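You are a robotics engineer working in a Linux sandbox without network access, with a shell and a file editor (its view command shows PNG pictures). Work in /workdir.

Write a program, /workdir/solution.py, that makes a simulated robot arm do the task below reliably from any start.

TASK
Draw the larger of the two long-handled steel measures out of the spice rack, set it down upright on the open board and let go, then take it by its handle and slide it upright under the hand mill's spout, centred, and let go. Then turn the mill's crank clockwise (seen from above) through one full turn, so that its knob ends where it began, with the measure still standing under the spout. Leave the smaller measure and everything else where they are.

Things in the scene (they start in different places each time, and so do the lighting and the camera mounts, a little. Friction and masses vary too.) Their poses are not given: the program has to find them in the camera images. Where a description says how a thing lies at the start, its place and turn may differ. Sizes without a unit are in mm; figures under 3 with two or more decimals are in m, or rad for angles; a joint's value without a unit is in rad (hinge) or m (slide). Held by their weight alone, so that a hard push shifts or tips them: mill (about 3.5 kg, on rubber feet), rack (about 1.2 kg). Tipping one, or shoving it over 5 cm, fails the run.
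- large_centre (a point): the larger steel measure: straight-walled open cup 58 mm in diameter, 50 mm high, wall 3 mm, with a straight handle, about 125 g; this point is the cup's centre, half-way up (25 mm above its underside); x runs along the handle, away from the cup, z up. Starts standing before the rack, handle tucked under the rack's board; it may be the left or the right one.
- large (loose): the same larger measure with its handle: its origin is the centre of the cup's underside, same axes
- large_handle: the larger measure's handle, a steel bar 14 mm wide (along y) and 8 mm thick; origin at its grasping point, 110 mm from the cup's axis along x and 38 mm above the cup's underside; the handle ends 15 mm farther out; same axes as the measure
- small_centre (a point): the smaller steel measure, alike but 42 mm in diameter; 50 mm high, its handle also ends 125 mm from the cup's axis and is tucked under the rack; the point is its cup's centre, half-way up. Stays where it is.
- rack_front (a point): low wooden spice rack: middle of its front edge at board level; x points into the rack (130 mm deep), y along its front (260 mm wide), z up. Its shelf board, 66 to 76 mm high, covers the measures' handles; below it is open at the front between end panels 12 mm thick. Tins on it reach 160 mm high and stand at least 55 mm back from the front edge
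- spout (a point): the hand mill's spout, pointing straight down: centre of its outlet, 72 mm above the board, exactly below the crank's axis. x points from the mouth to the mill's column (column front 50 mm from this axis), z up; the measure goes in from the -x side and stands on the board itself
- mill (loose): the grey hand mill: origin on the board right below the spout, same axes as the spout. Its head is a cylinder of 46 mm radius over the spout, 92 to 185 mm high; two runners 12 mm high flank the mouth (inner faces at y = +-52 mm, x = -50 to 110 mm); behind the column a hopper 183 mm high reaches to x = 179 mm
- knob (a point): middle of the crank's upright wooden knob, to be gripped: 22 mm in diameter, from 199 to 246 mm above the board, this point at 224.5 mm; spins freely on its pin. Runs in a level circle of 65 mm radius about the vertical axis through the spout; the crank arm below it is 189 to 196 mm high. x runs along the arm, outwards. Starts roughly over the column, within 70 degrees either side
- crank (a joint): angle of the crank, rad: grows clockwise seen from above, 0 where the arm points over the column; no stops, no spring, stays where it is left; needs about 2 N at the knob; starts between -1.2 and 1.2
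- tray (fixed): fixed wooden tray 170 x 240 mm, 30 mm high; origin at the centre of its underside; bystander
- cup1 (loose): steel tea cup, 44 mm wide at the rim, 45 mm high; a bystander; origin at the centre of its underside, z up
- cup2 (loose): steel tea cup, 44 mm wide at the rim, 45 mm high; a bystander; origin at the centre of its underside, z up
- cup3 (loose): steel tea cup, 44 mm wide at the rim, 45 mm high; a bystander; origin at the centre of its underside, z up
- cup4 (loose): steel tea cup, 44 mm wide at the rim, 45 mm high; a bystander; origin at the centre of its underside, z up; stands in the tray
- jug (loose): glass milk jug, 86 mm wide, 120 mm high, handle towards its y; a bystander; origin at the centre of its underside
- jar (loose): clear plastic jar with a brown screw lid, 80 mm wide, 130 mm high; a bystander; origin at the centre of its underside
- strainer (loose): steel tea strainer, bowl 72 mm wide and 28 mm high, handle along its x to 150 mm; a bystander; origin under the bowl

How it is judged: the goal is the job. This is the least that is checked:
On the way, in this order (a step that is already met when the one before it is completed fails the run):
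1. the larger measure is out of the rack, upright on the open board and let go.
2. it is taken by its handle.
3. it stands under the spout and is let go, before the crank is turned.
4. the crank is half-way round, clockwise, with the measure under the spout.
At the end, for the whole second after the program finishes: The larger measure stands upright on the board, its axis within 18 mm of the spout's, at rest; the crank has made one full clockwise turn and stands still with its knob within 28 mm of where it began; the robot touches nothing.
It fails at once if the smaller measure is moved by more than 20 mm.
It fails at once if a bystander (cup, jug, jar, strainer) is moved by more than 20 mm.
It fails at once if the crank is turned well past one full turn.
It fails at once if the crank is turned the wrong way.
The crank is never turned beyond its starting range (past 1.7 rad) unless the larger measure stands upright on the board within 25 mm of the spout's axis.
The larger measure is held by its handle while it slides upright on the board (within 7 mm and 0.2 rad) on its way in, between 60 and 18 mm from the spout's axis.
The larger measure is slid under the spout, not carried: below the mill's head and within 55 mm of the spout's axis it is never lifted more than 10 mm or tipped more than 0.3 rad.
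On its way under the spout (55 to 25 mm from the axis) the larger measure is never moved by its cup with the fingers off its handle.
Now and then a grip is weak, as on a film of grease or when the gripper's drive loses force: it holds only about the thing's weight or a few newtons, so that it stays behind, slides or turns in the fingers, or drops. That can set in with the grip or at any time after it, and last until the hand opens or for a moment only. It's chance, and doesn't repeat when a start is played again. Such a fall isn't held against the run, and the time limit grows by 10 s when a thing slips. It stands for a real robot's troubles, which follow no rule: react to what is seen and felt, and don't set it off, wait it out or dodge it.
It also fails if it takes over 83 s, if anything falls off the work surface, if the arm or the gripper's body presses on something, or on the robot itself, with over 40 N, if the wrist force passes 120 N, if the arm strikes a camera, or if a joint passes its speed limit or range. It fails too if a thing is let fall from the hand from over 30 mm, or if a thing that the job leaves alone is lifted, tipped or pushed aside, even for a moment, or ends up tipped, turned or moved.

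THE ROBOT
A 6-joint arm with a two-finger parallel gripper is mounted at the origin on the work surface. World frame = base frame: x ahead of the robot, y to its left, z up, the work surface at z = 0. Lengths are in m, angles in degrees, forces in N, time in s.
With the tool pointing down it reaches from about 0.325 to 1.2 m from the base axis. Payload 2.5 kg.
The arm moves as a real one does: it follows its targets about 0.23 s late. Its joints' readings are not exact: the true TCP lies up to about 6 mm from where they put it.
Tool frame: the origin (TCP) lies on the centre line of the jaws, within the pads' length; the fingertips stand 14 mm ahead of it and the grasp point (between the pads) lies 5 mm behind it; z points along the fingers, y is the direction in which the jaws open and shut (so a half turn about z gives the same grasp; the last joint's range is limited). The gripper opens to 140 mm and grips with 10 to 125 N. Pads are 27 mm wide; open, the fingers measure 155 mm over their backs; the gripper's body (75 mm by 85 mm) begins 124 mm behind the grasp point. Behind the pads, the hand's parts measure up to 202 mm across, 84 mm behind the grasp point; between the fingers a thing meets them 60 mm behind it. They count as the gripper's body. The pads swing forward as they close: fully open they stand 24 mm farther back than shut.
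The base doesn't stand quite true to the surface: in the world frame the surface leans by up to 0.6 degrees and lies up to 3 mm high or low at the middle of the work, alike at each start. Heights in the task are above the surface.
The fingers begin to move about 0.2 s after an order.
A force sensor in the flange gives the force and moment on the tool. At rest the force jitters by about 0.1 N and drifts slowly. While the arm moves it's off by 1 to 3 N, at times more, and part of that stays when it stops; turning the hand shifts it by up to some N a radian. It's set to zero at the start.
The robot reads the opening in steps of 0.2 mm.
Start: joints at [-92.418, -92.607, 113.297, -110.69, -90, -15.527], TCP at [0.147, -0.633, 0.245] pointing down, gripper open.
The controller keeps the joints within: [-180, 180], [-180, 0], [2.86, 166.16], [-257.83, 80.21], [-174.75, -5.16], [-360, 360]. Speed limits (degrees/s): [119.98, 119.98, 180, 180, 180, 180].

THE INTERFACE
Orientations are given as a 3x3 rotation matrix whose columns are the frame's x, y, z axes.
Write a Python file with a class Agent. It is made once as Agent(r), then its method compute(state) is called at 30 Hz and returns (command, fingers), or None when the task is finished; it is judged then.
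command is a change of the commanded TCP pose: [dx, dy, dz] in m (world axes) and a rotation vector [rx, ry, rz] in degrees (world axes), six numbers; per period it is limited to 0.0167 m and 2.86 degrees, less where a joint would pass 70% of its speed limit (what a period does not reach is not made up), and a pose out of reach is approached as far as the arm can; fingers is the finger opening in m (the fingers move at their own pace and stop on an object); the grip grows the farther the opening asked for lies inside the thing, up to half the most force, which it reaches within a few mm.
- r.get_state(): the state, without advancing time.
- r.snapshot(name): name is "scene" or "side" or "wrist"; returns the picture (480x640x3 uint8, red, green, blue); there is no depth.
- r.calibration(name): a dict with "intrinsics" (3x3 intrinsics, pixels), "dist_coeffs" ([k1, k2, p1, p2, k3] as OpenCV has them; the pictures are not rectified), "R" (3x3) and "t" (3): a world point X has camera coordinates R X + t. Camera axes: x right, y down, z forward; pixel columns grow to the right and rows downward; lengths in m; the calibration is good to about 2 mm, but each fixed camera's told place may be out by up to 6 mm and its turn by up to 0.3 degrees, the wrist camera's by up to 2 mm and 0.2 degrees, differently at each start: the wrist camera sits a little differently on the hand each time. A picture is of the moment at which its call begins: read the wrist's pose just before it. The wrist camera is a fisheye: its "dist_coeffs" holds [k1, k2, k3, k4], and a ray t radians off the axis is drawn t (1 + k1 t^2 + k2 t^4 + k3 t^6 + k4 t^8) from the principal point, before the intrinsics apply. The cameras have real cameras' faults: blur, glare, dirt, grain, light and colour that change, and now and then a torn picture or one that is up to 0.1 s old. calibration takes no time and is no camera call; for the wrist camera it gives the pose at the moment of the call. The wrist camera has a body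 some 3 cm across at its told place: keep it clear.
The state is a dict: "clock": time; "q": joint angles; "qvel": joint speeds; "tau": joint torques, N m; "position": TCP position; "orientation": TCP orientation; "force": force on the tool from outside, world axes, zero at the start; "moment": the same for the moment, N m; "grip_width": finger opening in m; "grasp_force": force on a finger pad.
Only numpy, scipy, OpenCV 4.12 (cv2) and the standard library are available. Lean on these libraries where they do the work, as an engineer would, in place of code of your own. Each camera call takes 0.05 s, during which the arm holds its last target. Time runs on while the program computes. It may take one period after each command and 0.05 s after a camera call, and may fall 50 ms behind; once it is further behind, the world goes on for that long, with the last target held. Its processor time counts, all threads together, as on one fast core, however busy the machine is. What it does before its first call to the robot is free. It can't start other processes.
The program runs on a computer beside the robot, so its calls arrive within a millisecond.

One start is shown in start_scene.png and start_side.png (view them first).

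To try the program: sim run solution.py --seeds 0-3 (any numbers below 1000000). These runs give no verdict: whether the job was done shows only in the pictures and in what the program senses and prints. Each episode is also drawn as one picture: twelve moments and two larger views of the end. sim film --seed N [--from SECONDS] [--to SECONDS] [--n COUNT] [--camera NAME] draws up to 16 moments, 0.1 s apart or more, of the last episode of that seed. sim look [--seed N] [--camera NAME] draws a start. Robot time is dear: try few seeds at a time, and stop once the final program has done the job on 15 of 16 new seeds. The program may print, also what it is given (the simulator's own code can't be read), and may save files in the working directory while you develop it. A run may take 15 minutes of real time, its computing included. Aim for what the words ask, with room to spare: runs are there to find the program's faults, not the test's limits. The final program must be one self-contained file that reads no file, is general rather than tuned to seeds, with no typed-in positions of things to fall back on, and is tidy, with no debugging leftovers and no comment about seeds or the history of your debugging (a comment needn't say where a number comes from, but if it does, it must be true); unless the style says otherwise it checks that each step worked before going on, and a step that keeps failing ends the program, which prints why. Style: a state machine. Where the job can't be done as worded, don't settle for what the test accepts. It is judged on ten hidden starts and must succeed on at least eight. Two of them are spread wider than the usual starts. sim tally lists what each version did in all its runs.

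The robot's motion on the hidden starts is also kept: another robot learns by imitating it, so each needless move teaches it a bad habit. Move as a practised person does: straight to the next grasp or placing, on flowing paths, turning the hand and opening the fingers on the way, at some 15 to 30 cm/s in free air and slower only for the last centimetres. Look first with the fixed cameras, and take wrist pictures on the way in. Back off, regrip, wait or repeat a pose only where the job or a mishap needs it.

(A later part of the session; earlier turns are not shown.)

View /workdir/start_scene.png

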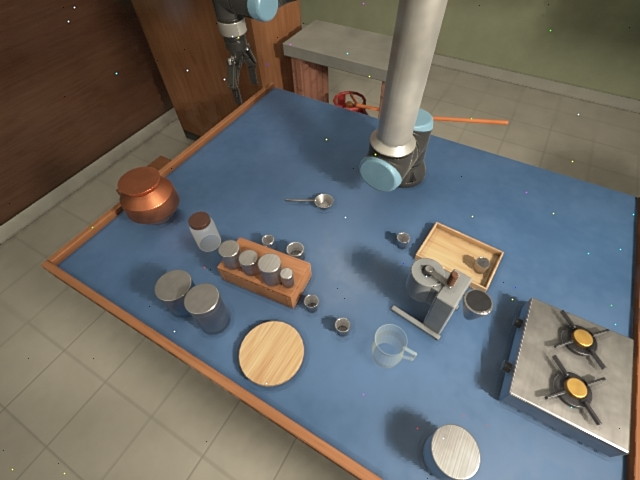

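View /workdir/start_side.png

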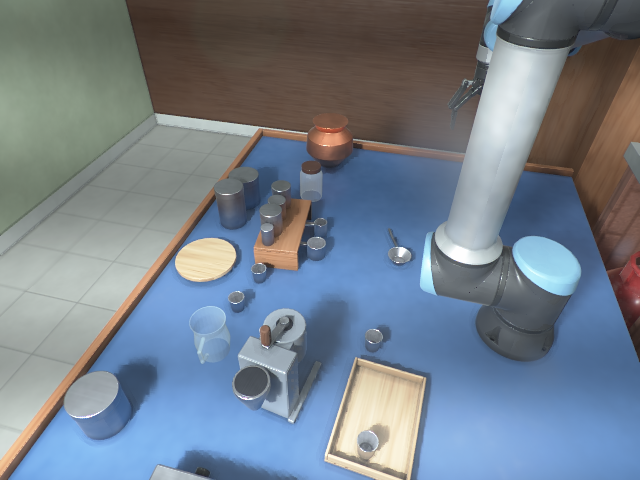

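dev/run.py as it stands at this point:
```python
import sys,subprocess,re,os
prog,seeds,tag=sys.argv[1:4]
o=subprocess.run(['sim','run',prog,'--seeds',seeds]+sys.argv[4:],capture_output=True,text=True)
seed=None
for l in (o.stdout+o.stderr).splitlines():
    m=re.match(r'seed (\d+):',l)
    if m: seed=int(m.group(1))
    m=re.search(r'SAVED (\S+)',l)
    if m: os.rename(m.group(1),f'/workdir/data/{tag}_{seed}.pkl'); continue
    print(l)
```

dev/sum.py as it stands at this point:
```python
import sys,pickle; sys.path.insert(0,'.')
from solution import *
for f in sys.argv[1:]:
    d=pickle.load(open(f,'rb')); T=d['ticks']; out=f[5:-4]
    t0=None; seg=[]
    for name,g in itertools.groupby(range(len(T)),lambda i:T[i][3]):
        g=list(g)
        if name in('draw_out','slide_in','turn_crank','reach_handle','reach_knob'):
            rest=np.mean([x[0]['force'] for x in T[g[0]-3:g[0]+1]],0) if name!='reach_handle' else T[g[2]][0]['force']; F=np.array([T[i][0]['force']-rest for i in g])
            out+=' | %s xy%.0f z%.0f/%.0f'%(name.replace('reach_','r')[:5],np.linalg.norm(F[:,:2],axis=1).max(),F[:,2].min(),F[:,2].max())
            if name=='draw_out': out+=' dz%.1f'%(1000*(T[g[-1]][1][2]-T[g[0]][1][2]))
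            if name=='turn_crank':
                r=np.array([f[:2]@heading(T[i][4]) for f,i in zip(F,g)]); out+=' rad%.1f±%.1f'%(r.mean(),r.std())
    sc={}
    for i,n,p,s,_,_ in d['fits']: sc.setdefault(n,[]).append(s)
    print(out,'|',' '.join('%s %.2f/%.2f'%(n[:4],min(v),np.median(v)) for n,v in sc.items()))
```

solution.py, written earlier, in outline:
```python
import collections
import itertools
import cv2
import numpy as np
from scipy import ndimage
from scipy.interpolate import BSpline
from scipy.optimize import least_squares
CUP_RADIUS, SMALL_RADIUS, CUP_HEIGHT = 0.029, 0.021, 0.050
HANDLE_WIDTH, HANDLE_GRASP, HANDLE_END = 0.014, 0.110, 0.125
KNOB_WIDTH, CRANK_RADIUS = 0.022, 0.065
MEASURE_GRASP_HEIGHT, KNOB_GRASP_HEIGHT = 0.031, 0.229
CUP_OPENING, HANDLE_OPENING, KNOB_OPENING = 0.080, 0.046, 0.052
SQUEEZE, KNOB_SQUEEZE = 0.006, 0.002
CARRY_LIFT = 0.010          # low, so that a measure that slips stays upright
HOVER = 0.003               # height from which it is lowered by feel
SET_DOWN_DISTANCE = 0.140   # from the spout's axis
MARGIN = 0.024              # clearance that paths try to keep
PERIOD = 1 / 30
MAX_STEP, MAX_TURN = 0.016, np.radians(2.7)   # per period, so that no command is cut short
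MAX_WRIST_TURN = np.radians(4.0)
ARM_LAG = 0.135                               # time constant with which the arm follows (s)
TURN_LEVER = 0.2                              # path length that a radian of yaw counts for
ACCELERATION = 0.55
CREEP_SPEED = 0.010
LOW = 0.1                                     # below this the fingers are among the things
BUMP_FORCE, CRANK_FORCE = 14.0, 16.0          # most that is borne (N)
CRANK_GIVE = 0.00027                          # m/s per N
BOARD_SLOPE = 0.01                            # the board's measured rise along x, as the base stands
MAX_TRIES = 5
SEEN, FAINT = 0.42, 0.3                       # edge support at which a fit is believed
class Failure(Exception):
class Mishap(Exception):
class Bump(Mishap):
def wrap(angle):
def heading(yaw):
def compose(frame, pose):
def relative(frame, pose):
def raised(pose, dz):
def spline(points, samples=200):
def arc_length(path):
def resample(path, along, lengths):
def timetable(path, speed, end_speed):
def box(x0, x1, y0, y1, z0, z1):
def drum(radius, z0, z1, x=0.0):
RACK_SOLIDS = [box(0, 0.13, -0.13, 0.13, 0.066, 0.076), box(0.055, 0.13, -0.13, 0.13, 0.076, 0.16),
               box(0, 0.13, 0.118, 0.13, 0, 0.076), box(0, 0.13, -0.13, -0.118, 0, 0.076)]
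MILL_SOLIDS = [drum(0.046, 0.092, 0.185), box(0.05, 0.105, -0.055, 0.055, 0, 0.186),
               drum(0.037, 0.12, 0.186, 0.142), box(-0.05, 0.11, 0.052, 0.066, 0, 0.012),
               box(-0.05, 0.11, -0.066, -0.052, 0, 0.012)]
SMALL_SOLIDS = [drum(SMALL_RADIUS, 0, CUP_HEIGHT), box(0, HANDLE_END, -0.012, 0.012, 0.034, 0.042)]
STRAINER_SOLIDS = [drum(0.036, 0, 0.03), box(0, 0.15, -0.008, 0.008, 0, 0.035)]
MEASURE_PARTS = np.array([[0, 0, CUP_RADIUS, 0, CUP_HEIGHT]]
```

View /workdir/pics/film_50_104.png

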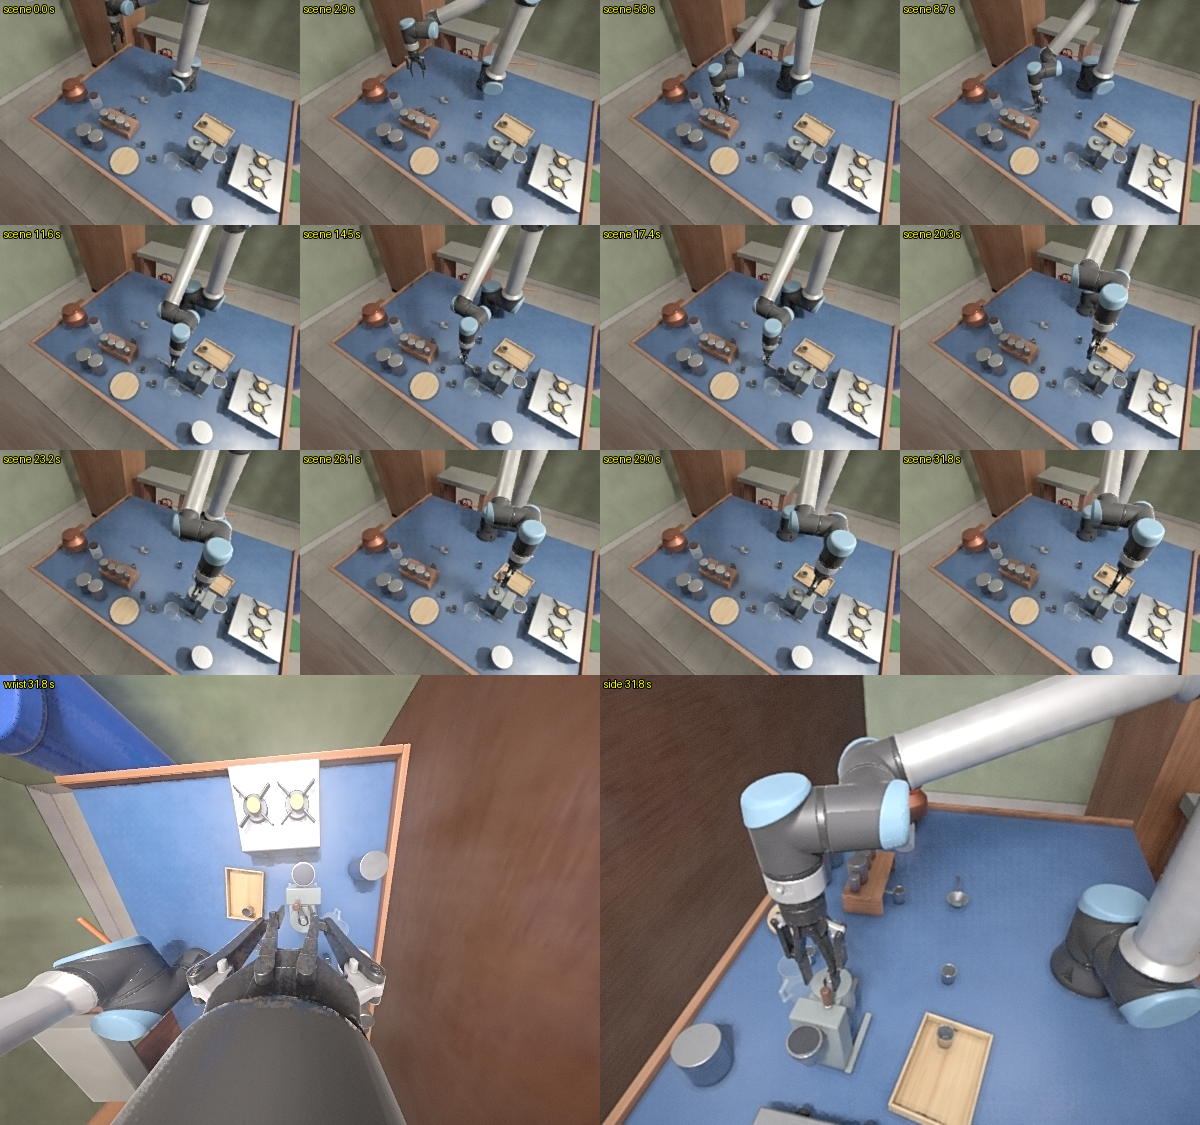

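```bash
cd /workdir; python3 -m pyflakes solution.py 2>&1 | head; awk 'length>120' solution.py; grep -n -i "seed\|debug\|open(" solution.py; md5sum solution.py; sim run solution.py --seeds 200-203
```

```text
ad1565dc825ec16955cfb27fa4061fac  solution.py
seed 200: ran (23.67 s, 1.04 s of it while the program computed)
  peaks (forces smoothed over 0.04 s; joint_speed as a share of its limit): {'wrist_N': 15.47, 'joint_speed': 0.38}
  printed:
    done: the measure stands 1 mm from the spout's axis, and the crank has turned 359 degrees
seed 201: ran (23.67 s, 0.92 s of it while the program computed)
  peaks (forces smoothed over 0.04 s; joint_speed as a share of its limit): {'wrist_N': 14.81, 'joint_speed': 0.4}
  printed:
    done: the measure stands 3 mm from the spout's axis, and the crank has turned 361 degrees
seed 202: ran (23.66 s, 0.94 s of it while the program computed)
  peaks (forces smoothed over 0.04 s; joint_speed as a share of its limit): {'wrist_N': 14.96, 'joint_speed': 0.41}
  printed:
    done: the measure stands 2 mm from the spout's axis, and the crank has turned 359 degrees
seed 203: ran (23.85 s, 0.92 s of it while the program computed)
  peaks (forces smoothed over 0.04 s; joint_speed as a share of its limit): {'wrist_N': 14.67, 'joint_speed': 0.4}
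  printed:
    done: the measure stands 3 mm from the spout's axis, and the crank has turned 359 degrees
seed 200 drawn, picture: /workdir/pics/film_54_200.png
seed 201 drawn, picture: /workdir/pics/film_54_201.png
seed 202 drawn, picture: /workdir/pics/film_54_202.png
seed 203 drawn, picture: /workdir/pics/film_54_203.png
4 run
```

View /workdir/pics/film_54_200.png

```bash
cd /workdir; sim run solution.py --seeds 204-207
```

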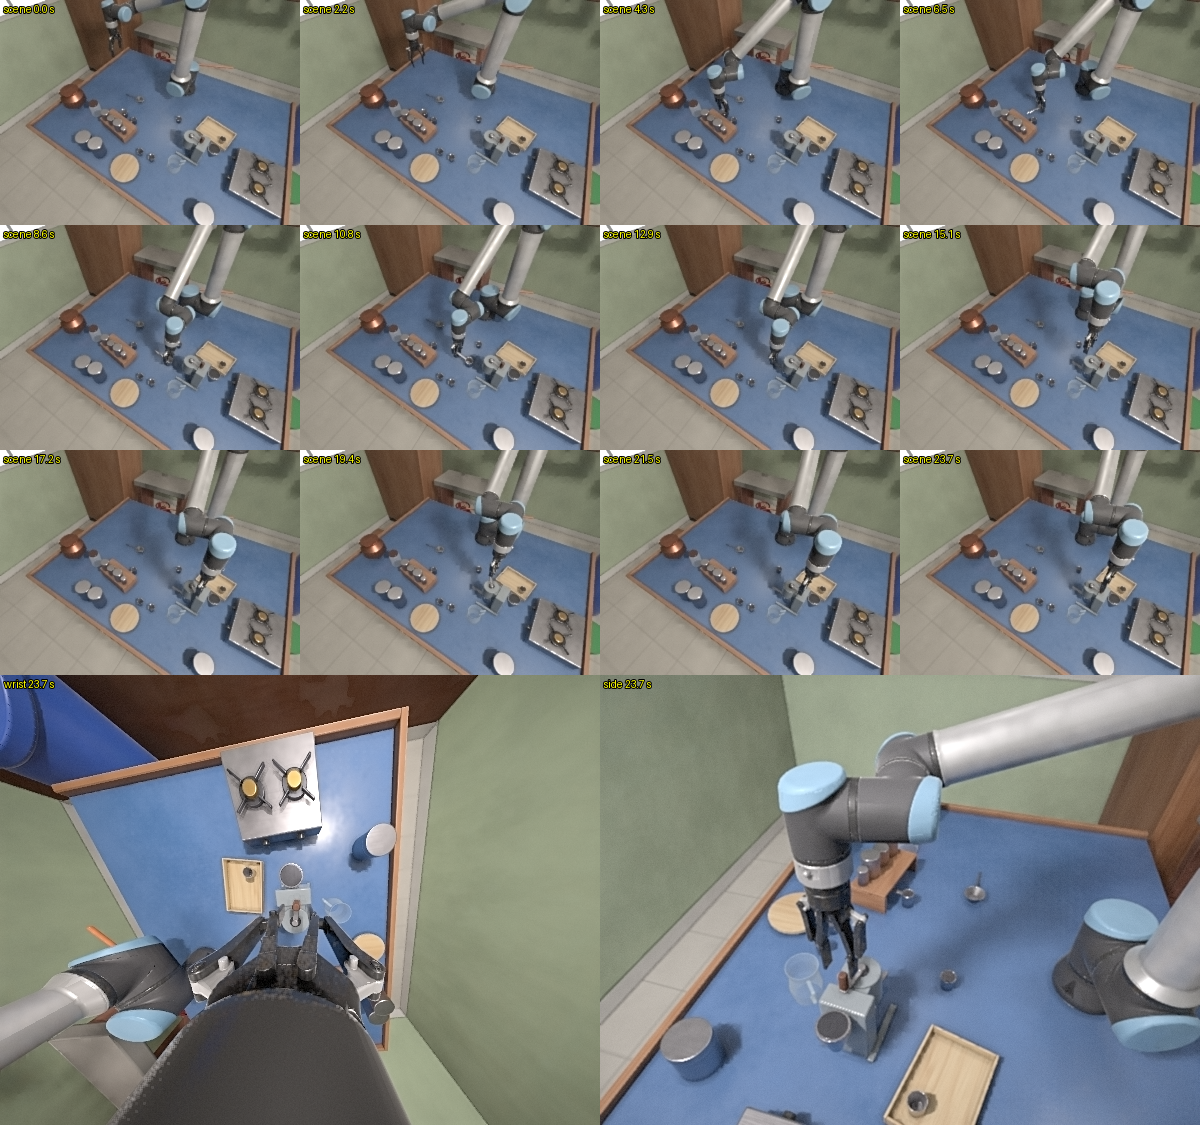

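```text
seed 204: ran (23.62 s, 0.89 s of it while the program computed)
  peaks (forces smoothed over 0.04 s; joint_speed as a share of its limit): {'wrist_N': 13.86, 'joint_speed': 0.37}
  printed:
    done: the measure stands 5 mm from the spout's axis, and the crank has turned 359 degrees
seed 205: ran (23.8 s, 0.93 s of it while the program computed)
  peaks (forces smoothed over 0.04 s; joint_speed as a share of its limit): {'wrist_N': 14.72, 'joint_speed': 0.38}
  printed:
    done: the measure stands 3 mm from the spout's axis, and the crank has turned 360 degrees
seed 206: ran (23.6 s, 0.87 s of it while the program computed)
  peaks (forces smoothed over 0.04 s; joint_speed as a share of its limit): {'wrist_N': 15.46, 'joint_speed': 0.42}
  printed:
    done: the measure stands 3 mm from the spout's axis, and the crank has turned 361 degrees
seed 207: ran (23.8 s, 1.05 s of it while the program computed)
  peaks (forces smoothed over 0.04 s; joint_speed as a share of its limit): {'wrist_N': 14.14, 'joint_speed': 0.42}
  printed:
    done: the measure stands 3 mm from the spout's axis, and the crank has turned 362 degrees
seed 204 drawn, picture: /workdir/pics/film_58_204.png
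seed 205 drawn, picture: /workdir/pics/film_58_205.png
seed 206 drawn, picture: /workdir/pics/film_58_206.png
seed 207 drawn, picture: /workdir/pics/film_58_207.png
4 run
```

```bash
cd /workdir; sim run solution.py --seeds 208-211
```

```text
seed 208: ran (23.31 s, 0.84 s of it while the program computed)
  peaks (forces smoothed over 0.04 s; joint_speed as a share of its limit): {'wrist_N': 15.14, 'joint_speed': 0.39}
  printed:
    done: the measure stands 3 mm from the spout's axis, and the crank has turned 362 degrees
seed 209: ran (23.74 s, 0.96 s of it while the program computed)
  peaks (forces smoothed over 0.04 s; joint_speed as a share of its limit): {'wrist_N': 14.81, 'joint_speed': 0.4}
  printed:
    done: the measure stands 1 mm from the spout's axis, and the crank has turned 359 degrees
seed 210: ran (23.75 s, 1.0 s of it while the program computed)
  peaks (forces smoothed over 0.04 s; joint_speed as a share of its limit): {'wrist_N': 17.26, 'joint_speed': 0.4}
  printed:
    done: the measure stands 2 mm from the spout's axis, and the crank has turned 359 degrees
seed 211: ran (23.63 s, 1.02 s of it while the program computed)
  peaks (forces smoothed over 0.04 s; joint_speed as a share of its limit): {'wrist_N': 14.25, 'joint_speed': 0.38}
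  printed:
    done: the measure stands 1 mm from the spout's axis, and the crank has turned 359 degrees
seed 208 drawn, picture: /workdir/pics/film_62_208.png
seed 209 drawn, picture: /workdir/pics/film_62_209.png
seed 210 drawn, picture: /workdir/pics/film_62_210.png
seed 211 drawn, picture: /workdir/pics/film_62_211.png
4 run
```

```bash
cd /workdir; sim run solution.py --seeds 212-215; sim tally | tail -4
```

```text
seed 212: ran (23.74 s, 1.06 s of it while the program computed)
  peaks (forces smoothed over 0.04 s; joint_speed as a share of its limit): {'wrist_N': 15.14, 'joint_speed': 0.38}
  printed:
    done: the measure stands 3 mm from the spout's axis, and the crank has turned 359 degrees
seed 213: ran (26.07 s, 1.32 s of it while the program computed)
  peaks (forces smoothed over 0.04 s; joint_speed as a share of its limit): {'wrist_N': 14.46, 'joint_speed': 0.38}
  printed:
    6.4 s, drawing out: it shifted in the fingers
    done: the measure stands 2 mm from the spout's axis, and the crank has turned 358 degrees
seed 214: ran (23.07 s, 0.97 s of it while the program computed)
  peaks (forces smoothed over 0.04 s; joint_speed as a share of its limit): {'wrist_N': 17.77, 'joint_speed': 0.42}
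  printed:
    giving up in let_go_of_knob: the crank went 40 degrees past the full turn
seed 215: ran (23.75 s, 1.05 s of it while the program computed)
  peaks (forces smoothed over 0.04 s; joint_speed as a share of its limit): {'wrist_N': 14.63, 'joint_speed': 0.38}
  printed:
    done: the measure stands 2 mm from the spout's axis, and the crank has turned 359 degrees
seed 212 drawn, picture: /workdir/pics/film_66_212.png
seed 213 drawn, picture: /workdir/pics/film_66_213.png
seed 214 drawn, picture: /workdir/pics/film_66_214.png
seed 215 drawn, picture: /workdir/pics/film_66_215.png
4 run
version 12, dev/dbg.py: 1 runs, on seeds 21; peak wrist force 23 N, highest fall 3 mm, largest shift of a thing to be left alone 0 mm
version 13, dev/dbg.py: 4 runs, on seeds 100-103; peak wrist force 17 N, highest fall 0 mm, largest shift of a thing to be left alone 0 mm
version 14, dev/dbg.py: 1 runs, on seeds 104; peak wrist force 14 N, highest fall 1 mm, largest shift of a thing to be left alone 0 mm
version 15, solution.py as it stands: 16 runs, on seeds 200-215; peak wrist force 18 N, highest fall 0 mm, largest shift of a thing to be left alone 0 mm
```

```bash
cd /workdir; sim film --seed 214 --from 14.5 --to 23 --n 16 --camera wrist
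```

View /workdir/pics/film_66_214.png

```text
picture: /workdir/pics/part_1_214.png
```

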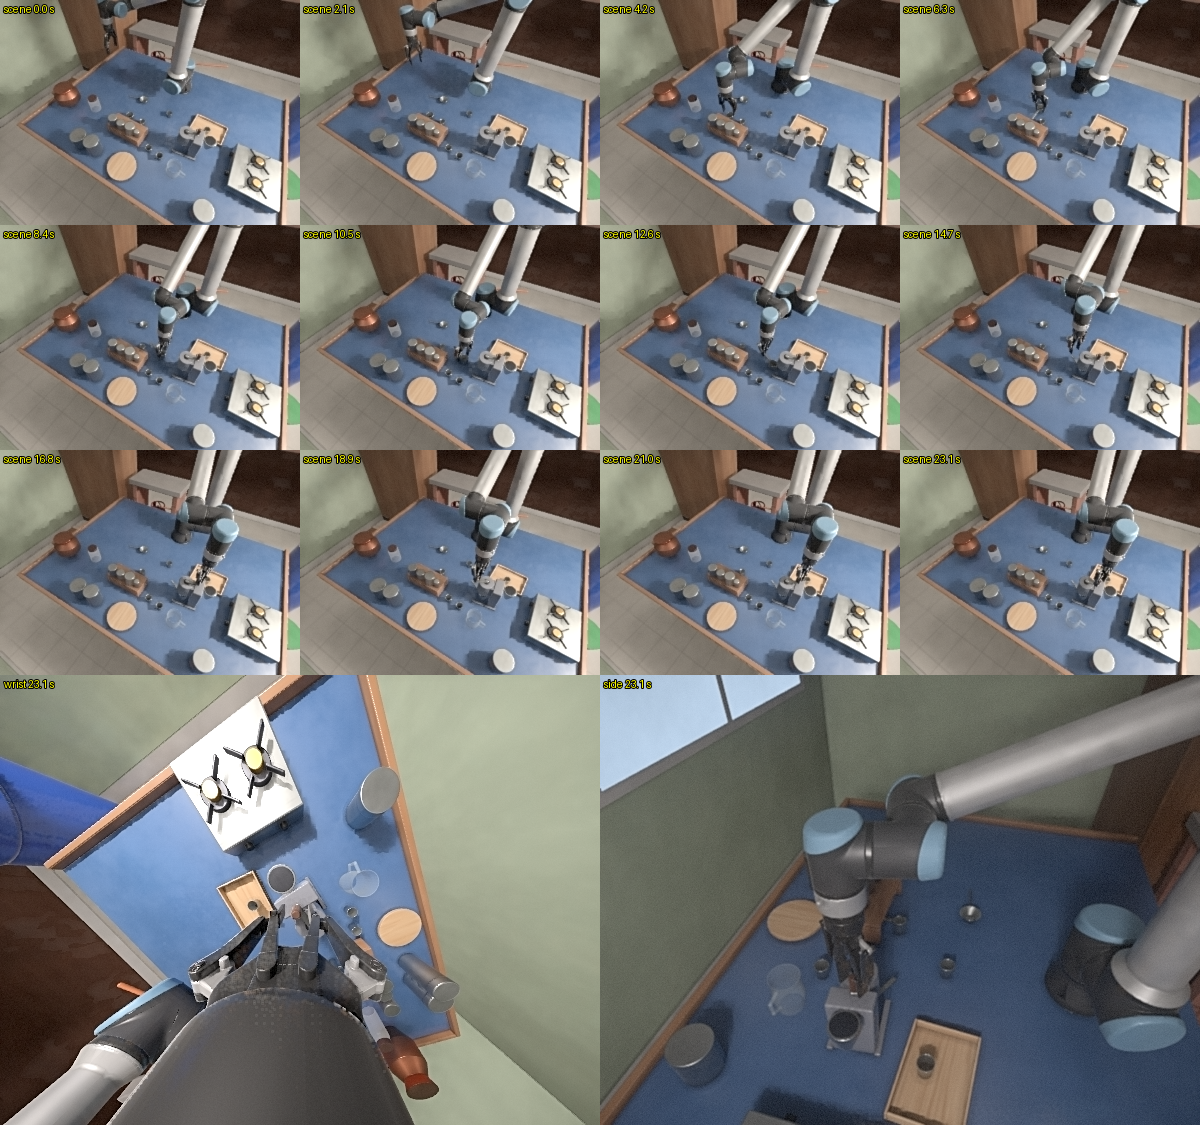

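```bash
cd /workdir; python3 dev/mk.py; python3 dev/run.py dev/dbg.py 214 r5; python3 dev/an.py data/r5_214.pkl v | tail -60; python3 dev/sum.py data/r5_214.pkl
```

View /workdir/pics/t2.png

```text
seed 214: ran (23.31 s, 1.06 s of it while the program computed)
  peaks (forces smoothed over 0.04 s; joint_speed as a share of its limit): {'wrist_N': 16.83, 'joint_speed': 0.42}
  printed:
    giving up in let_go_of_knob: the crank went 40 degrees past the full turn
    reach_cup@0.0 draw_out@4.9 let_go_of_cup@9.7 reach_handle@9.9 slide_in@11.3 let_go_of_handle@13.4 reach_knob@13.8 turn_crank@16.4 let_go_of_knob@21.3 None@21.6
    miss mm [ 1.9 -4.1] turn deg 399.8 side -0.7
seed 214 drawn, picture: /workdir/pics/film_67_214.png
1 run
9.93 MILL [566.3 245.4   1.5  96.8] 0.76 [133.3  57.3 -30.6  33.1]
9.97 MEASURE [ 557.9   99.3    1.4 -116.8] 0.97 [-1.400e+00  1.000e-01 -3.070e+01  1.795e+02]
11.66 MEASURE [ 559.4  101.     1.4 -116.3] 1.21 [ 112.2   -0.6  -31.  -179.6]
11.88 MEASURE [ 559.7  101.2    1.4 -476.5] 1.21 [ 112.2   -0.7  -31.  -179.7]
12.03 MEASURE [ 560.5  104.9    1.4 -476.6] 1.20 [ 112.2   -0.7  -31.  -179.8]
12.18 MEASURE [ 562.8  118.3    1.5 -476.5] 1.18 [ 112.2   -0.7  -31.  -179.7]
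12.32 MEASURE [ 565.5  138.     1.5 -476.5] 1.10 [ 112.2   -0.7  -31.  -179.7]
12.47 MEASURE [ 567.4  159.     1.5 -476.6] 1.11 [ 112.2   -0.7  -31.  -179.8]
12.62 MEASURE [ 568.5  179.9    1.5 -476.7] 1.09 [ 112.    -0.8  -31.  -179.9]
12.78 MEASURE [ 568.8  200.7    1.4 -476.8] 1.07 [112.  -1. -31. 180.]
13.56 MILL [567.4 242.2   2.4  95.5] 0.72 [109.5  -2.9 -30.1  32.3]
13.61 MILL [567.4 242.2   2.4  95.5] 0.72 [109.5  -2.9 -30.1  32.3]
13.79 MEASURE [ 567.7  245.4    2.4 -117.5] 1.26 [112.6  -1.9 -29.9 179.3]
13.79 MEASURE [ 568.2  245.4    2.4 -117.8] 1.26 [112.8  -2.4 -29.9 179. ]
13.79 MEASURE [ 559.4  230.     2.4 -117.2] 0.84 [ 95.   -1.4 -29.9 179.5]
13.79 MEASURE [ 552.3  219.1    2.4 -115.7] 0.68 [  82.1   -0.   -29.9 -178.9]
14.54 MILL [567.1 243.7   2.4  96.2] 0.78 [110.2  -1.2 -97.9  32.9]
14.54 CRANK [567.1 243.7   2.4 101.1] 0.91 [110.2  -1.2 -97.9  37.8]
14.76 MILL [566.6 243.3   3.2  97. ] 0.88 [ 108.4   -0.5 -152.3   33.7]
14.76 CRANK [566.6 243.3   3.2 100.8] 1.03 [ 108.4   -0.5 -152.3   37.5]
14.97 MILL [566.6 243.9  -0.9  95.3] 0.98 [ 1.041e+02 -2.000e-01 -2.134e+02  3.210e+01]
14.97 CRANK [566.6 243.9  -0.9 100.8] 1.05 [ 1.041e+02 -2.000e-01 -2.134e+02  3.760e+01]
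15.19 MILL [566.1 244.4  -0.7  95.7] 0.97 [  84.1   -3.9 -266.6   32.4]
15.19 CRANK [566.1 244.4  -0.7 100.6] 1.00 [  84.1   -3.9 -266.6   37.4]
15.41 MILL [ 5.655e+02  2.446e+02 -4.000e-01  9.590e+01] 0.96 [  34.7  -15.7 -292.7   32.6]
15.41 CRANK [ 5.655e+02  2.446e+02 -4.000e-01  1.002e+02] 0.68 [  34.7  -15.7 -292.7   36.9]
15.62 MILL [564.7 244.5  -1.4  95.8] 1.02 [ -19.4  -28.5 -289.7   32.5]
15.62 CRANK [564.7 244.5  -1.4 102.5] 0.53 [ -19.4  -28.5 -289.7   39.2]
15.84 MILL [564.7 243.   -0.6  95.9] 1.03 [ -48.   -37.1 -260.9   32.7]
15.84 CRANK [564.7 243.   -0.6 100.7] 0.62 [ -48.   -37.1 -260.9   37.4]
16.06 MILL [5.646e+02 2.430e+02 2.000e-01 9.590e+01] 1.00 [ -52.7  -39.1 -241.8   32.7]
16.06 CRANK [5.646e+02 2.430e+02 2.000e-01 1.000e+02] 0.57 [ -52.7  -39.1 -241.8   36.7]
16.27 MILL [564.6 243.1   0.6  95.9] 0.97 [ -53.2  -39.9 -230.3   32.7]
16.27 CRANK [564.6 243.1   0.6  99.6] 0.56 [ -53.2  -39.9 -230.3   36.3]
16.79 HELD_KNOB [ 5.523e+02  3.056e+02 -4.000e-01 -2.968e+02] 0.85 [  -2.   -1. -229.   -0.]
16.79 MILL [5.644e+02 2.429e+02 3.000e-01 9.580e+01] 1.07 [ -52.5  -40.1 -228.2   32.6]
17.11 HELD_KNOB [ 5.545e+02  3.060e+02 -4.000e-01 -2.968e+02] 0.87 [  -1.9   -1.1 -229.     0. ]
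17.32 HELD_KNOB [ 5.701e+02  3.065e+02 -2.000e-01 -2.968e+02] 0.81 [  -1.9   -0.9 -229.     0. ]
17.54 HELD_KNOB [ 5.919e+02  3.011e+02  1.000e-01 -2.968e+02] 0.92 [  -1.7   -0.7 -229.     0. ]
17.76 HELD_KNOB [ 6.100e+02  2.886e+02  3.000e-01 -2.968e+02] 0.87 [  -1.6    0.  -229.     0. ]
17.98 HELD_KNOB [ 6.235e+02  2.703e+02  5.000e-01 -2.968e+02] 0.89 [  -1.3   -0.3 -229.     0. ]
18.19 HELD_KNOB [ 6.292e+02  2.487e+02  6.000e-01 -2.968e+02] 0.91 [-1.00e+00  1.00e-01 -2.29e+02  0.00e+00]
18.41 HELD_KNOB [ 6.271e+02  2.261e+02  6.000e-01 -2.968e+02] 0.96 [  -1.     0.3 -229.    -0. ]
18.62 HELD_KNOB [ 6.177e+02  2.051e+02  4.000e-01 -2.968e+02] 0.90 [  -1.3   -0.  -229.     0. ]
18.84 HELD_KNOB [ 6.019e+02  1.882e+02  2.000e-01 -2.968e+02] 0.90 [  -1.9   -0.7 -229.     0. ]
19.06 HELD_KNOB [ 580.9  178.    -0.  -296.8] 1.06 [  -2.5   -0.8 -229.     0. ]
19.27 HELD_KNOB [ 5.583e+02  1.763e+02 -4.000e-01 -2.968e+02] 1.08 [  -2.5   -0.8 -229.     0. ]
19.49 HELD_KNOB [ 536.5  182.5   -0.6 -296.8] 1.03 [  -2.5   -0.8 -229.     0. ]
19.71 HELD_KNOB [ 518.   195.7   -0.8 -296.8] 1.14 [  -2.6   -0.9 -229.     0. ]
19.93 HELD_KNOB [ 505.2  214.1   -0.9 -296.8] 1.09 [  -3.    -0.9 -229.     0. ]
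20.14 HELD_KNOB [ 500.   236.5   -1.  -296.8] 1.04 [  -2.5   -0.9 -229.     0. ]
20.36 HELD_KNOB [ 502.1  259.3   -1.  -296.8] 1.09 [  -2.3   -0.7 -229.     0. ]
20.57 HELD_KNOB [ 511.7  279.5   -0.9 -296.8] 1.06 [  -2.5   -0.7 -229.     0. ]
20.79 HELD_KNOB [ 527.8  294.9   -0.8 -296.8] 0.94 [  -2.3   -1.1 -229.     0. ]
21.01 HELD_KNOB [ 541.3  302.8   -0.6 -296.8] 0.79 [  -2.    -0.6 -229.     0. ]
21.23 HELD_KNOB [ 5.517e+02  3.057e+02 -5.000e-01 -2.968e+02] 0.86 [  -1.8   -1.  -229.     0. ]
21.64 MILL [ 5.643e+02  2.431e+02 -2.000e-01  9.580e+01] 0.97 [ -52.9  -39.2 -228.7   32.5]
21.64 CRANK [ 5.643e+02  2.431e+02 -2.000e-01 -2.993e+02] 0.71 [ -52.9  -39.2 -228.7   -2.5]
21.69 MILL [ 5.643e+02  2.431e+02 -4.000e-01  9.580e+01] 0.96 [ -52.9  -39.2 -229.    32.5]
21.69 CRANK [ 5.643e+02  2.431e+02 -4.000e-01 -2.990e+02] 0.71 [ -52.9  -39.2 -229.    -2.3]
r5_214 | draw_ xy16 z-3/12 dz1.1 | rhand xy2 z-2/1 | slide xy2 z-1/2 | rknob xy3 z-2/3 | turn_ xy6 z-3/3 rad0.2±1.5 | MEAS 0.68/1.07 MILL 0.72/0.96 CRAN 0.53/0.71 HELD 0.79/0.92
```

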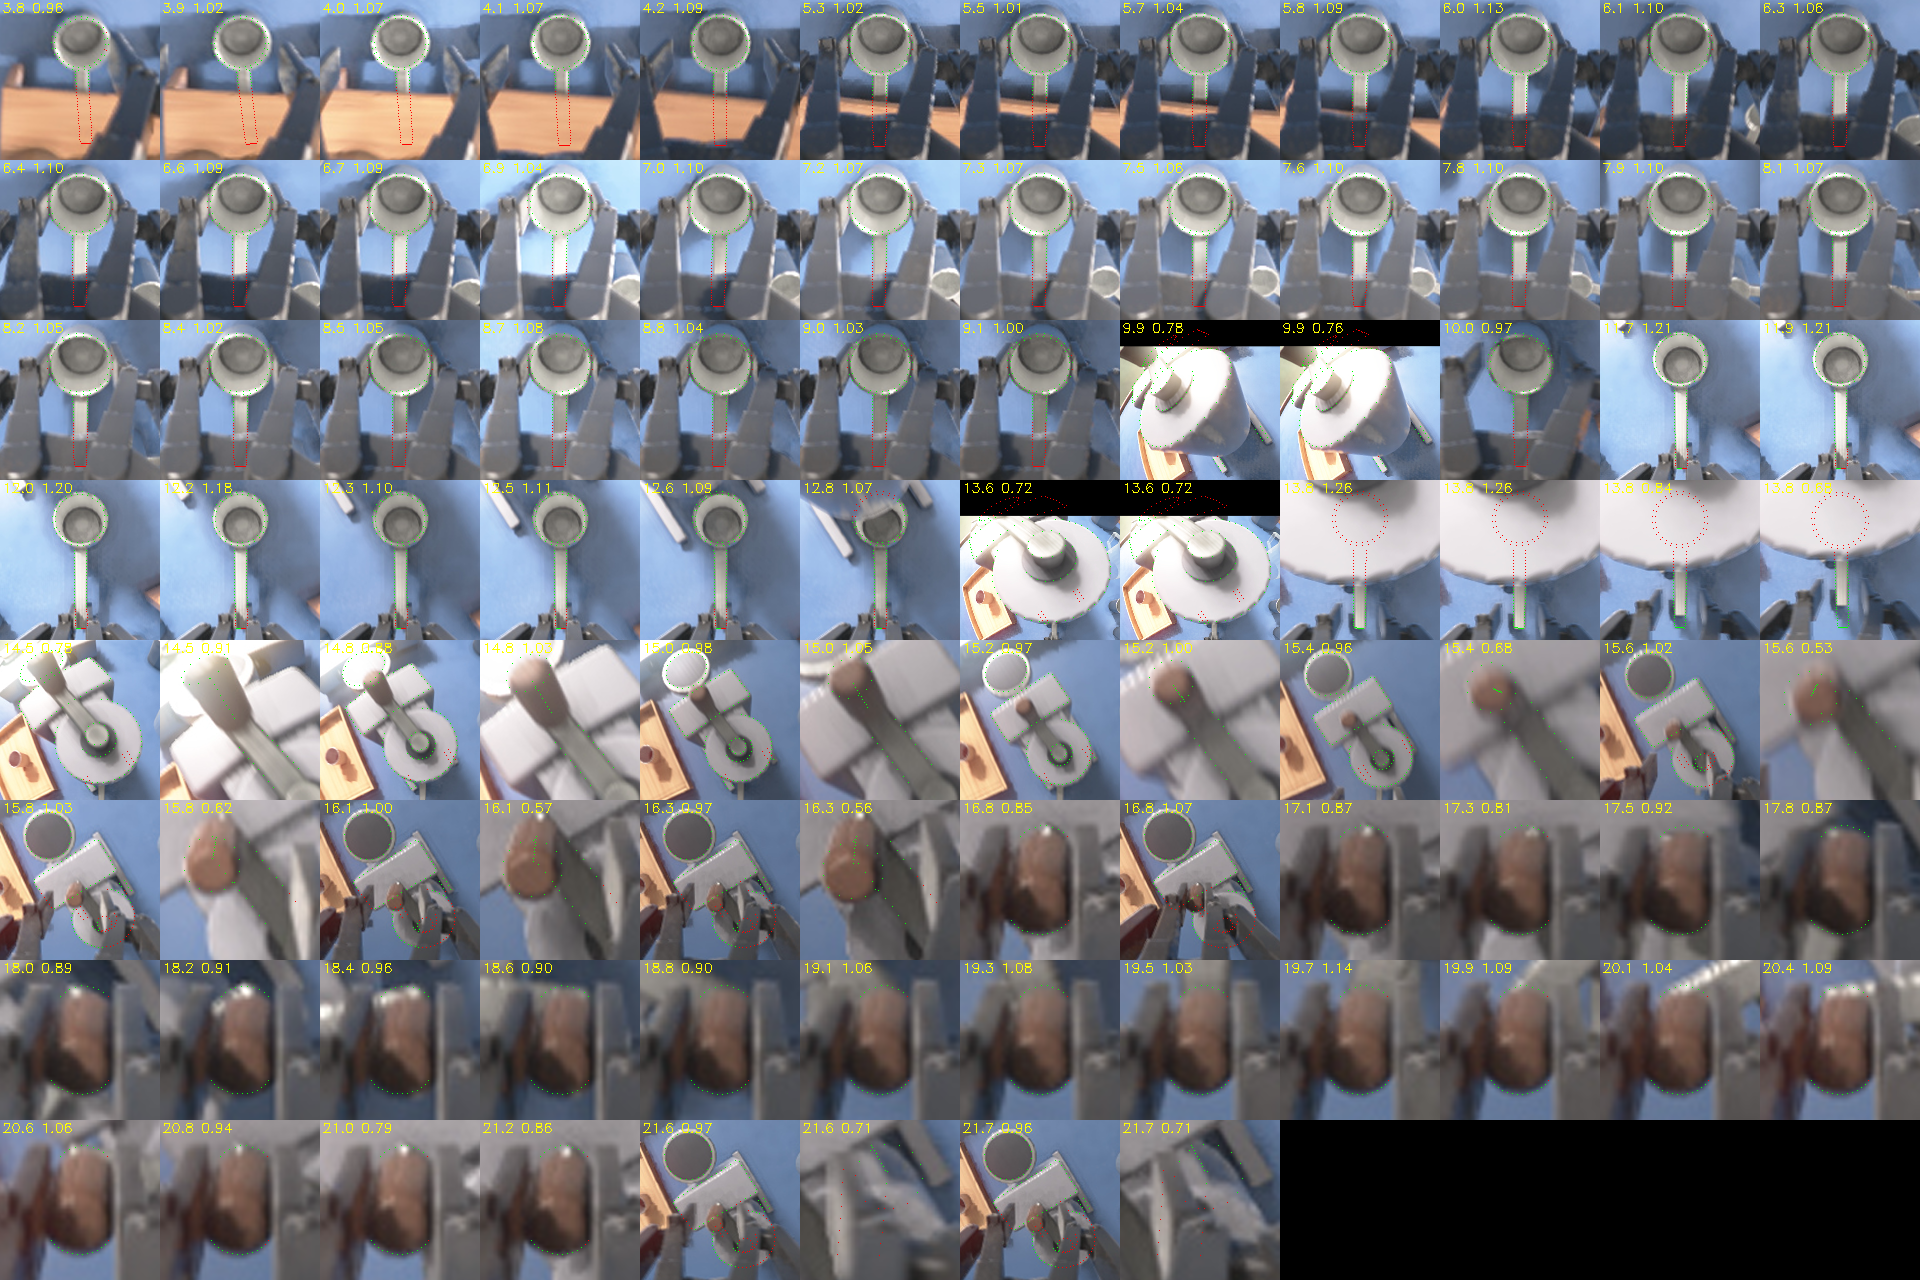

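```bash
cd /workdir; cat > dev/cb.py <<'E'
import sys,pickle,glob; sys.path.insert(0,'.')
from solution import *
for f in sorted(glob.glob('data/r[2345]_*.pkl')+glob.glob('data/inj_*.pkl')):
    d=pickle.load(open(f,'rb')); S=d['states']
    spans=[(S[i][0]-.05,S[i+1][0]+.05) for i in range(len(S)-1) if S[i][1]=='let_go_of_knob']
    for a,b in spans:
      L=[(i,p) for i,n,p,sc,p0,sol in d['fits'] if n=='CRANK' and a<=d['pics'][i][1]['clock']<=b]
      for i,p in L[-1:]:
        _,st,c,im=d['pics'][i]; v=View(cv2.imdecode(im,1),c,st)
        A=p[3]+np.arange(-3.1,3.1,.02); sc=[];vis=[]
        for y in A:
            q=np.r_[p[:3],y]; sc.append(v.scores(CRANK,q,np.zeros((1,4)))[0]); vis.append(v.visible(compose(q,np.c_[CRANK[:,:3],np.zeros(len(CRANK))])[:,:3]).mean())
        sc=np.array(sc);vis=np.array(vis); near=abs(A-p[3])<.15; o=''
        for w in (0,.5,1):
            s=sc*vis**w; k=np.argmax(np.where(near,-9,s)); o+=' | w%.1f %.2f vs %.2f at %4.0f (vis %.2f)'%(w,s[near].max(),s[k],np.degrees(A[k]-p[3]),vis[k])
        print(f[5:-4].ljust(8),'%.1f vis %.2f'%(st['clock'],vis[near].mean()),o)
E
python3 dev/cb.py; python3 - <<'E'
import pickle,numpy as np
d=pickle.load(open('/workdir/data/r5_214.pkl','rb'))
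for st,c,w,n,a in d['ticks']:
    if 4.8<st['clock']<6.0 or 8.9<st['clock']<10: print('%.2f'%st['clock'],n,np.round(st['force'],1),np.round(st['position']*1000,1),'%.1f %.0f'%(st['grip_width']*1000,st['grasp_force']))
E
```

View /workdir/pics/t.png

```text
inj_104  26.0 vis 0.82  | w0.0 1.11 vs 0.51 at  -57 (vis 0.90) | w0.5 1.00 vs 0.48 at  -57 (vis 0.90) | w1.0 0.90 vs 0.46 at  -57 (vis 0.90)
inj_104  29.3 vis 1.00  | w0.0 0.51 vs 0.30 at   26 (vis 0.54) | w0.5 0.51 vs 0.26 at   25 (vis 0.90) | w1.0 0.51 vs 0.25 at   25 (vis 0.90)
inj_16   20.0 vis 1.00  | w0.0 0.84 vs 0.34 at   28 (vis 1.00) | w0.5 0.84 vs 0.34 at   28 (vis 1.00) | w1.0 0.84 vs 0.34 at   28 (vis 1.00)
inj_16   25.4 vis 1.00  | w0.0 0.52 vs 0.49 at  -38 (vis 0.38) | w0.5 0.52 vs 0.35 at   15 (vis 0.98) | w1.0 0.52 vs 0.35 at   15 (vis 0.98)
inj_21   28.5 vis 0.85  | w0.0 1.04 vs 0.43 at  -38 (vis 0.92) | w0.5 0.96 vs 0.41 at  -38 (vis 0.92) | w1.0 0.89 vs 0.39 at  -38 (vis 0.92)
inj_21   31.6 vis 1.00  | w0.0 0.38 vs 0.27 at  -34 (vis 0.42) | w0.5 0.38 vs 0.21 at  -16 (vis 0.92) | w1.0 0.38 vs 0.20 at  -16 (vis 0.92)
inj_3    28.0 vis 1.00  | w0.0 0.96 vs 0.27 at  -80 (vis 0.58) | w0.5 0.96 vs 0.27 at   28 (vis 1.00) | w1.0 0.96 vs 0.27 at   28 (vis 1.00)
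inj_3    32.5 vis 0.82  | w0.0 0.94 vs 0.23 at    9 (vis 0.81) | w0.5 0.86 vs 0.21 at    9 (vis 0.81) | w1.0 0.78 vs 0.19 at    9 (vis 0.81)
inj_9    22.6 vis 0.83  | w0.0 0.58 vs 0.38 at  168 (vis 0.65) | w0.5 0.53 vs 0.31 at  168 (vis 0.65) | w1.0 0.48 vs 0.25 at  168 (vis 0.65)
inj_9    24.7 vis 0.91  | w0.0 0.84 vs 0.32 at  -44 (vis 1.00) | w0.5 0.80 vs 0.32 at  -44 (vis 1.00) | w1.0 0.77 vs 0.32 at  -44 (vis 1.00)
inj_9    27.7 vis 1.00  | w0.0 0.49 vs 0.38 at  -29 (vis 0.48) | w0.5 0.49 vs 0.26 at  -29 (vis 0.48) | w1.0 0.49 vs 0.22 at  -26 (vis 0.85)
r2_6     20.6 vis 0.87  | w0.0 0.57 vs 0.20 at  167 (vis 0.15) | w0.5 0.53 vs 0.11 at   21 (vis 0.81) | w1.0 0.50 vs 0.10 at   21 (vis 0.81)
r3_0     21.1 vis 0.90  | w0.0 0.75 vs 0.07 at  110 (vis 0.94) | w0.5 0.72 vs 0.07 at  110 (vis 0.94) | w1.0 0.69 vs 0.07 at  110 (vis 0.94)
r3_11    21.6 vis 0.90  | w0.0 0.90 vs 0.23 at  -26 (vis 0.42) | w0.5 0.86 vs 0.15 at  -26 (vis 0.42) | w1.0 0.83 vs 0.11 at   -9 (vis 0.85)
r3_12    21.4 vis 1.00  | w0.0 0.80 vs 0.51 at  -18 (vis 0.73) | w0.5 0.80 vs 0.44 at  -18 (vis 0.73) | w1.0 0.80 vs 0.37 at  -18 (vis 0.73)
r3_13    21.4 vis 0.90  | w0.0 1.04 vs 0.21 at   -9 (vis 0.92) | w0.5 1.00 vs 0.20 at   -9 (vis 0.92) | w1.0 0.96 vs 0.19 at   -9 (vis 0.92)
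r4_100   21.1 vis 0.85  | w0.0 0.60 vs 0.31 at  140 (vis 0.73) | w0.5 0.55 vs 0.26 at  140 (vis 0.73) | w1.0 0.50 vs 0.22 at  -30 (vis 0.90)
r4_101   21.4 vis 0.88  | w0.0 0.61 vs 0.54 at -125 (vis 0.54) | w0.5 0.57 vs 0.40 at -125 (vis 0.54) | w1.0 0.53 vs 0.29 at -125 (vis 0.54)
r4_102   21.8 vis 1.00  | w0.0 0.44 vs 0.26 at   17 (vis 0.85) | w0.5 0.44 vs 0.24 at   17 (vis 0.85) | w1.0 0.44 vs 0.22 at   17 (vis 0.85)
r4_103   21.1 vis 0.94  | w0.0 0.64 vs 0.30 at   19 (vis 0.85) | w0.5 0.62 vs 0.27 at   19 (vis 0.85) | w1.0 0.60 vs 0.25 at   19 (vis 0.85)
r5_214   21.7 vis 0.49  | w0.0 0.69 vs 0.53 at   39 (vis 0.92) | w0.5 0.53 vs 0.51 at   39 (vis 0.92) | w1.0 0.40 vs 0.49 at   39 (vis 0.92)
4.81 reach_cup [11.8  5.3  0.4] [ 549.2 -195.8   32. ] 80.0 0
4.84 reach_cup [12.   4.8  0.3] [ 549.2 -195.8   31.5] 80.0 0
4.88 draw_out [11.9  5.4  0. ] [ 549.2 -195.8   31.2] 80.0 0
4.91 draw_out [11.7  5.4  0.5] [ 549.2 -195.8   31. ] 80.0 0
5.28 draw_out [10.7  6.5  9.5] [ 549.6 -196.    31.5] 56.5 63
5.31 draw_out [10.7  6.   9.3] [ 549.7 -196.    31.5] 56.5 63
5.39 draw_out [10.7  6.1  8.5] [ 549.7 -196.    31.5] 56.5 63
5.42 draw_out [11.1  6.3  8. ] [ 549.7 -196.    31.5] 56.5 63
5.46 draw_out [13.1  5.5  4.9] [ 549.6 -196.1   31.5] 56.5 62
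5.49 draw_out [13.   4.7  2. ] [ 549.5 -196.1   31.5] 56.5 62
5.53 draw_out [12.1  5.2 -1.2] [ 549.  -195.9   31.6] 56.5 63
5.61 draw_out [11.4  5.1 -2. ] [ 547.2 -195.4   32.2] 56.3 63
5.64 draw_out [13.   4.6 -1.9] [ 546.4 -195.3   32.7] 56.3 63
5.67 draw_out [13.1  5.  -1.5] [ 545.  -195.1   33.5] 56.3 63
5.76 draw_out [11.9  5.3 -0.5] [ 539.3 -194.2   36.1] 56.3 63
5.79 draw_out [13.2  5.2 -1.9] [ 536.5 -193.8   37.1] 56.3 63
5.83 draw_out [14.6  5.2 -1. ] [ 532.9 -193.3   38.1] 56.3 63
5.91 draw_out [10.1  5.7 -1.4] [ 519.9 -191.    40.1] 56.3 63
5.94 draw_out [12.9  6.4 -0.9] [ 514.4 -189.9   40.5] 56.3 63
5.97 draw_out [14.1  5.  -1.1] [ 508.4 -188.7   41. ] 56.3 63
8.91 draw_out [12.6 -9.4 -1.5] [555.3  96.9  35.7] 56.3 63
8.94 draw_out [12.5 -9.  -1.7] [555.8  97.5  35.4] 56.3 63
8.97 draw_out [12.5 -8.5 -1.4] [556.3  98.1  35.1] 56.3 63
9.06 draw_out [12.4 -8.6 -1.4] [557.5  99.4  34.5] 56.3 63
9.09 draw_out [12.3 -8.9 -1.4] [557.8  99.8  34.3] 56.3 63
9.12 draw_out [12.7 -9.1 -1.3] [558.1 100.1  34.1] 56.3 63
9.21 draw_out [12.2 -9.3 -1.2] [558.4 100.4  33.9] 56.3 63
9.24 draw_out [12.4 -9.1 -1.3] [558.5 100.5  33.9] 56.3 63
9.28 draw_out [12.4 -9.1 -1.3] [558.5 100.5  33.9] 56.3 63
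9.31 draw_out [12.4 -9.4 -1.5] [558.5 100.5  33.9] 56.3 63
9.34 draw_out [12.5 -9.5 -1.2] [558.5 100.6  33.8] 56.3 63
9.38 draw_out [12.2 -9.2 -1.7] [558.5 100.5  33.7] 56.3 63
9.41 draw_out [12.1 -9.7 -1.6] [558.5 100.6  33.5] 56.3 63
9.44 draw_out [12.1 -9.7 -1.4] [558.5 100.5  33.3] 56.3 63
9.47 draw_out [12.4 -9.4 -1. ] [558.6 100.6  33.1] 56.3 63
9.51 draw_out [12.3 -9.3 -1.1] [558.5 100.5  32.8] 56.3 63
9.54 draw_out [12.1 -9.6 -1. ] [558.5 100.5  32.6] 56.3 63
9.57 draw_out [12.1 -9.5 -1.1] [558.5 100.5  32.3] 56.3 63
9.61 draw_out [  9.9 -10.3   6.7] [558.6 100.5  32.1] 56.5 63
9.64 draw_out [  8.2 -10.3  11.9] [558.8 100.5  31.9] 56.5 64
9.68 let_go_of_cup [  7.7 -10.   12.9] [559.  100.4  31.9] 56.5 64
9.71 let_go_of_cup [11.1 -8.3  5.3] [558.9 100.5  32. ] 56.5 63
9.74 let_go_of_cup [12.6 -8.3  2.1] [559.  100.5  32.1] 56.5 63
9.78 let_go_of_cup [12.9 -8.7  1.8] [558.9 100.5  32.1] 56.5 63
9.81 let_go_of_cup [12.9 -9.1  1.3] [558.9 100.5  32.2] 56.5 63
9.84 let_go_of_cup [12.7 -9.2  1.2] [558.9 100.5  32.1] 56.5 63
9.88 reach_handle [12.7 -9.3  1.4] [558.8 100.5  32.2] 56.5 63
```

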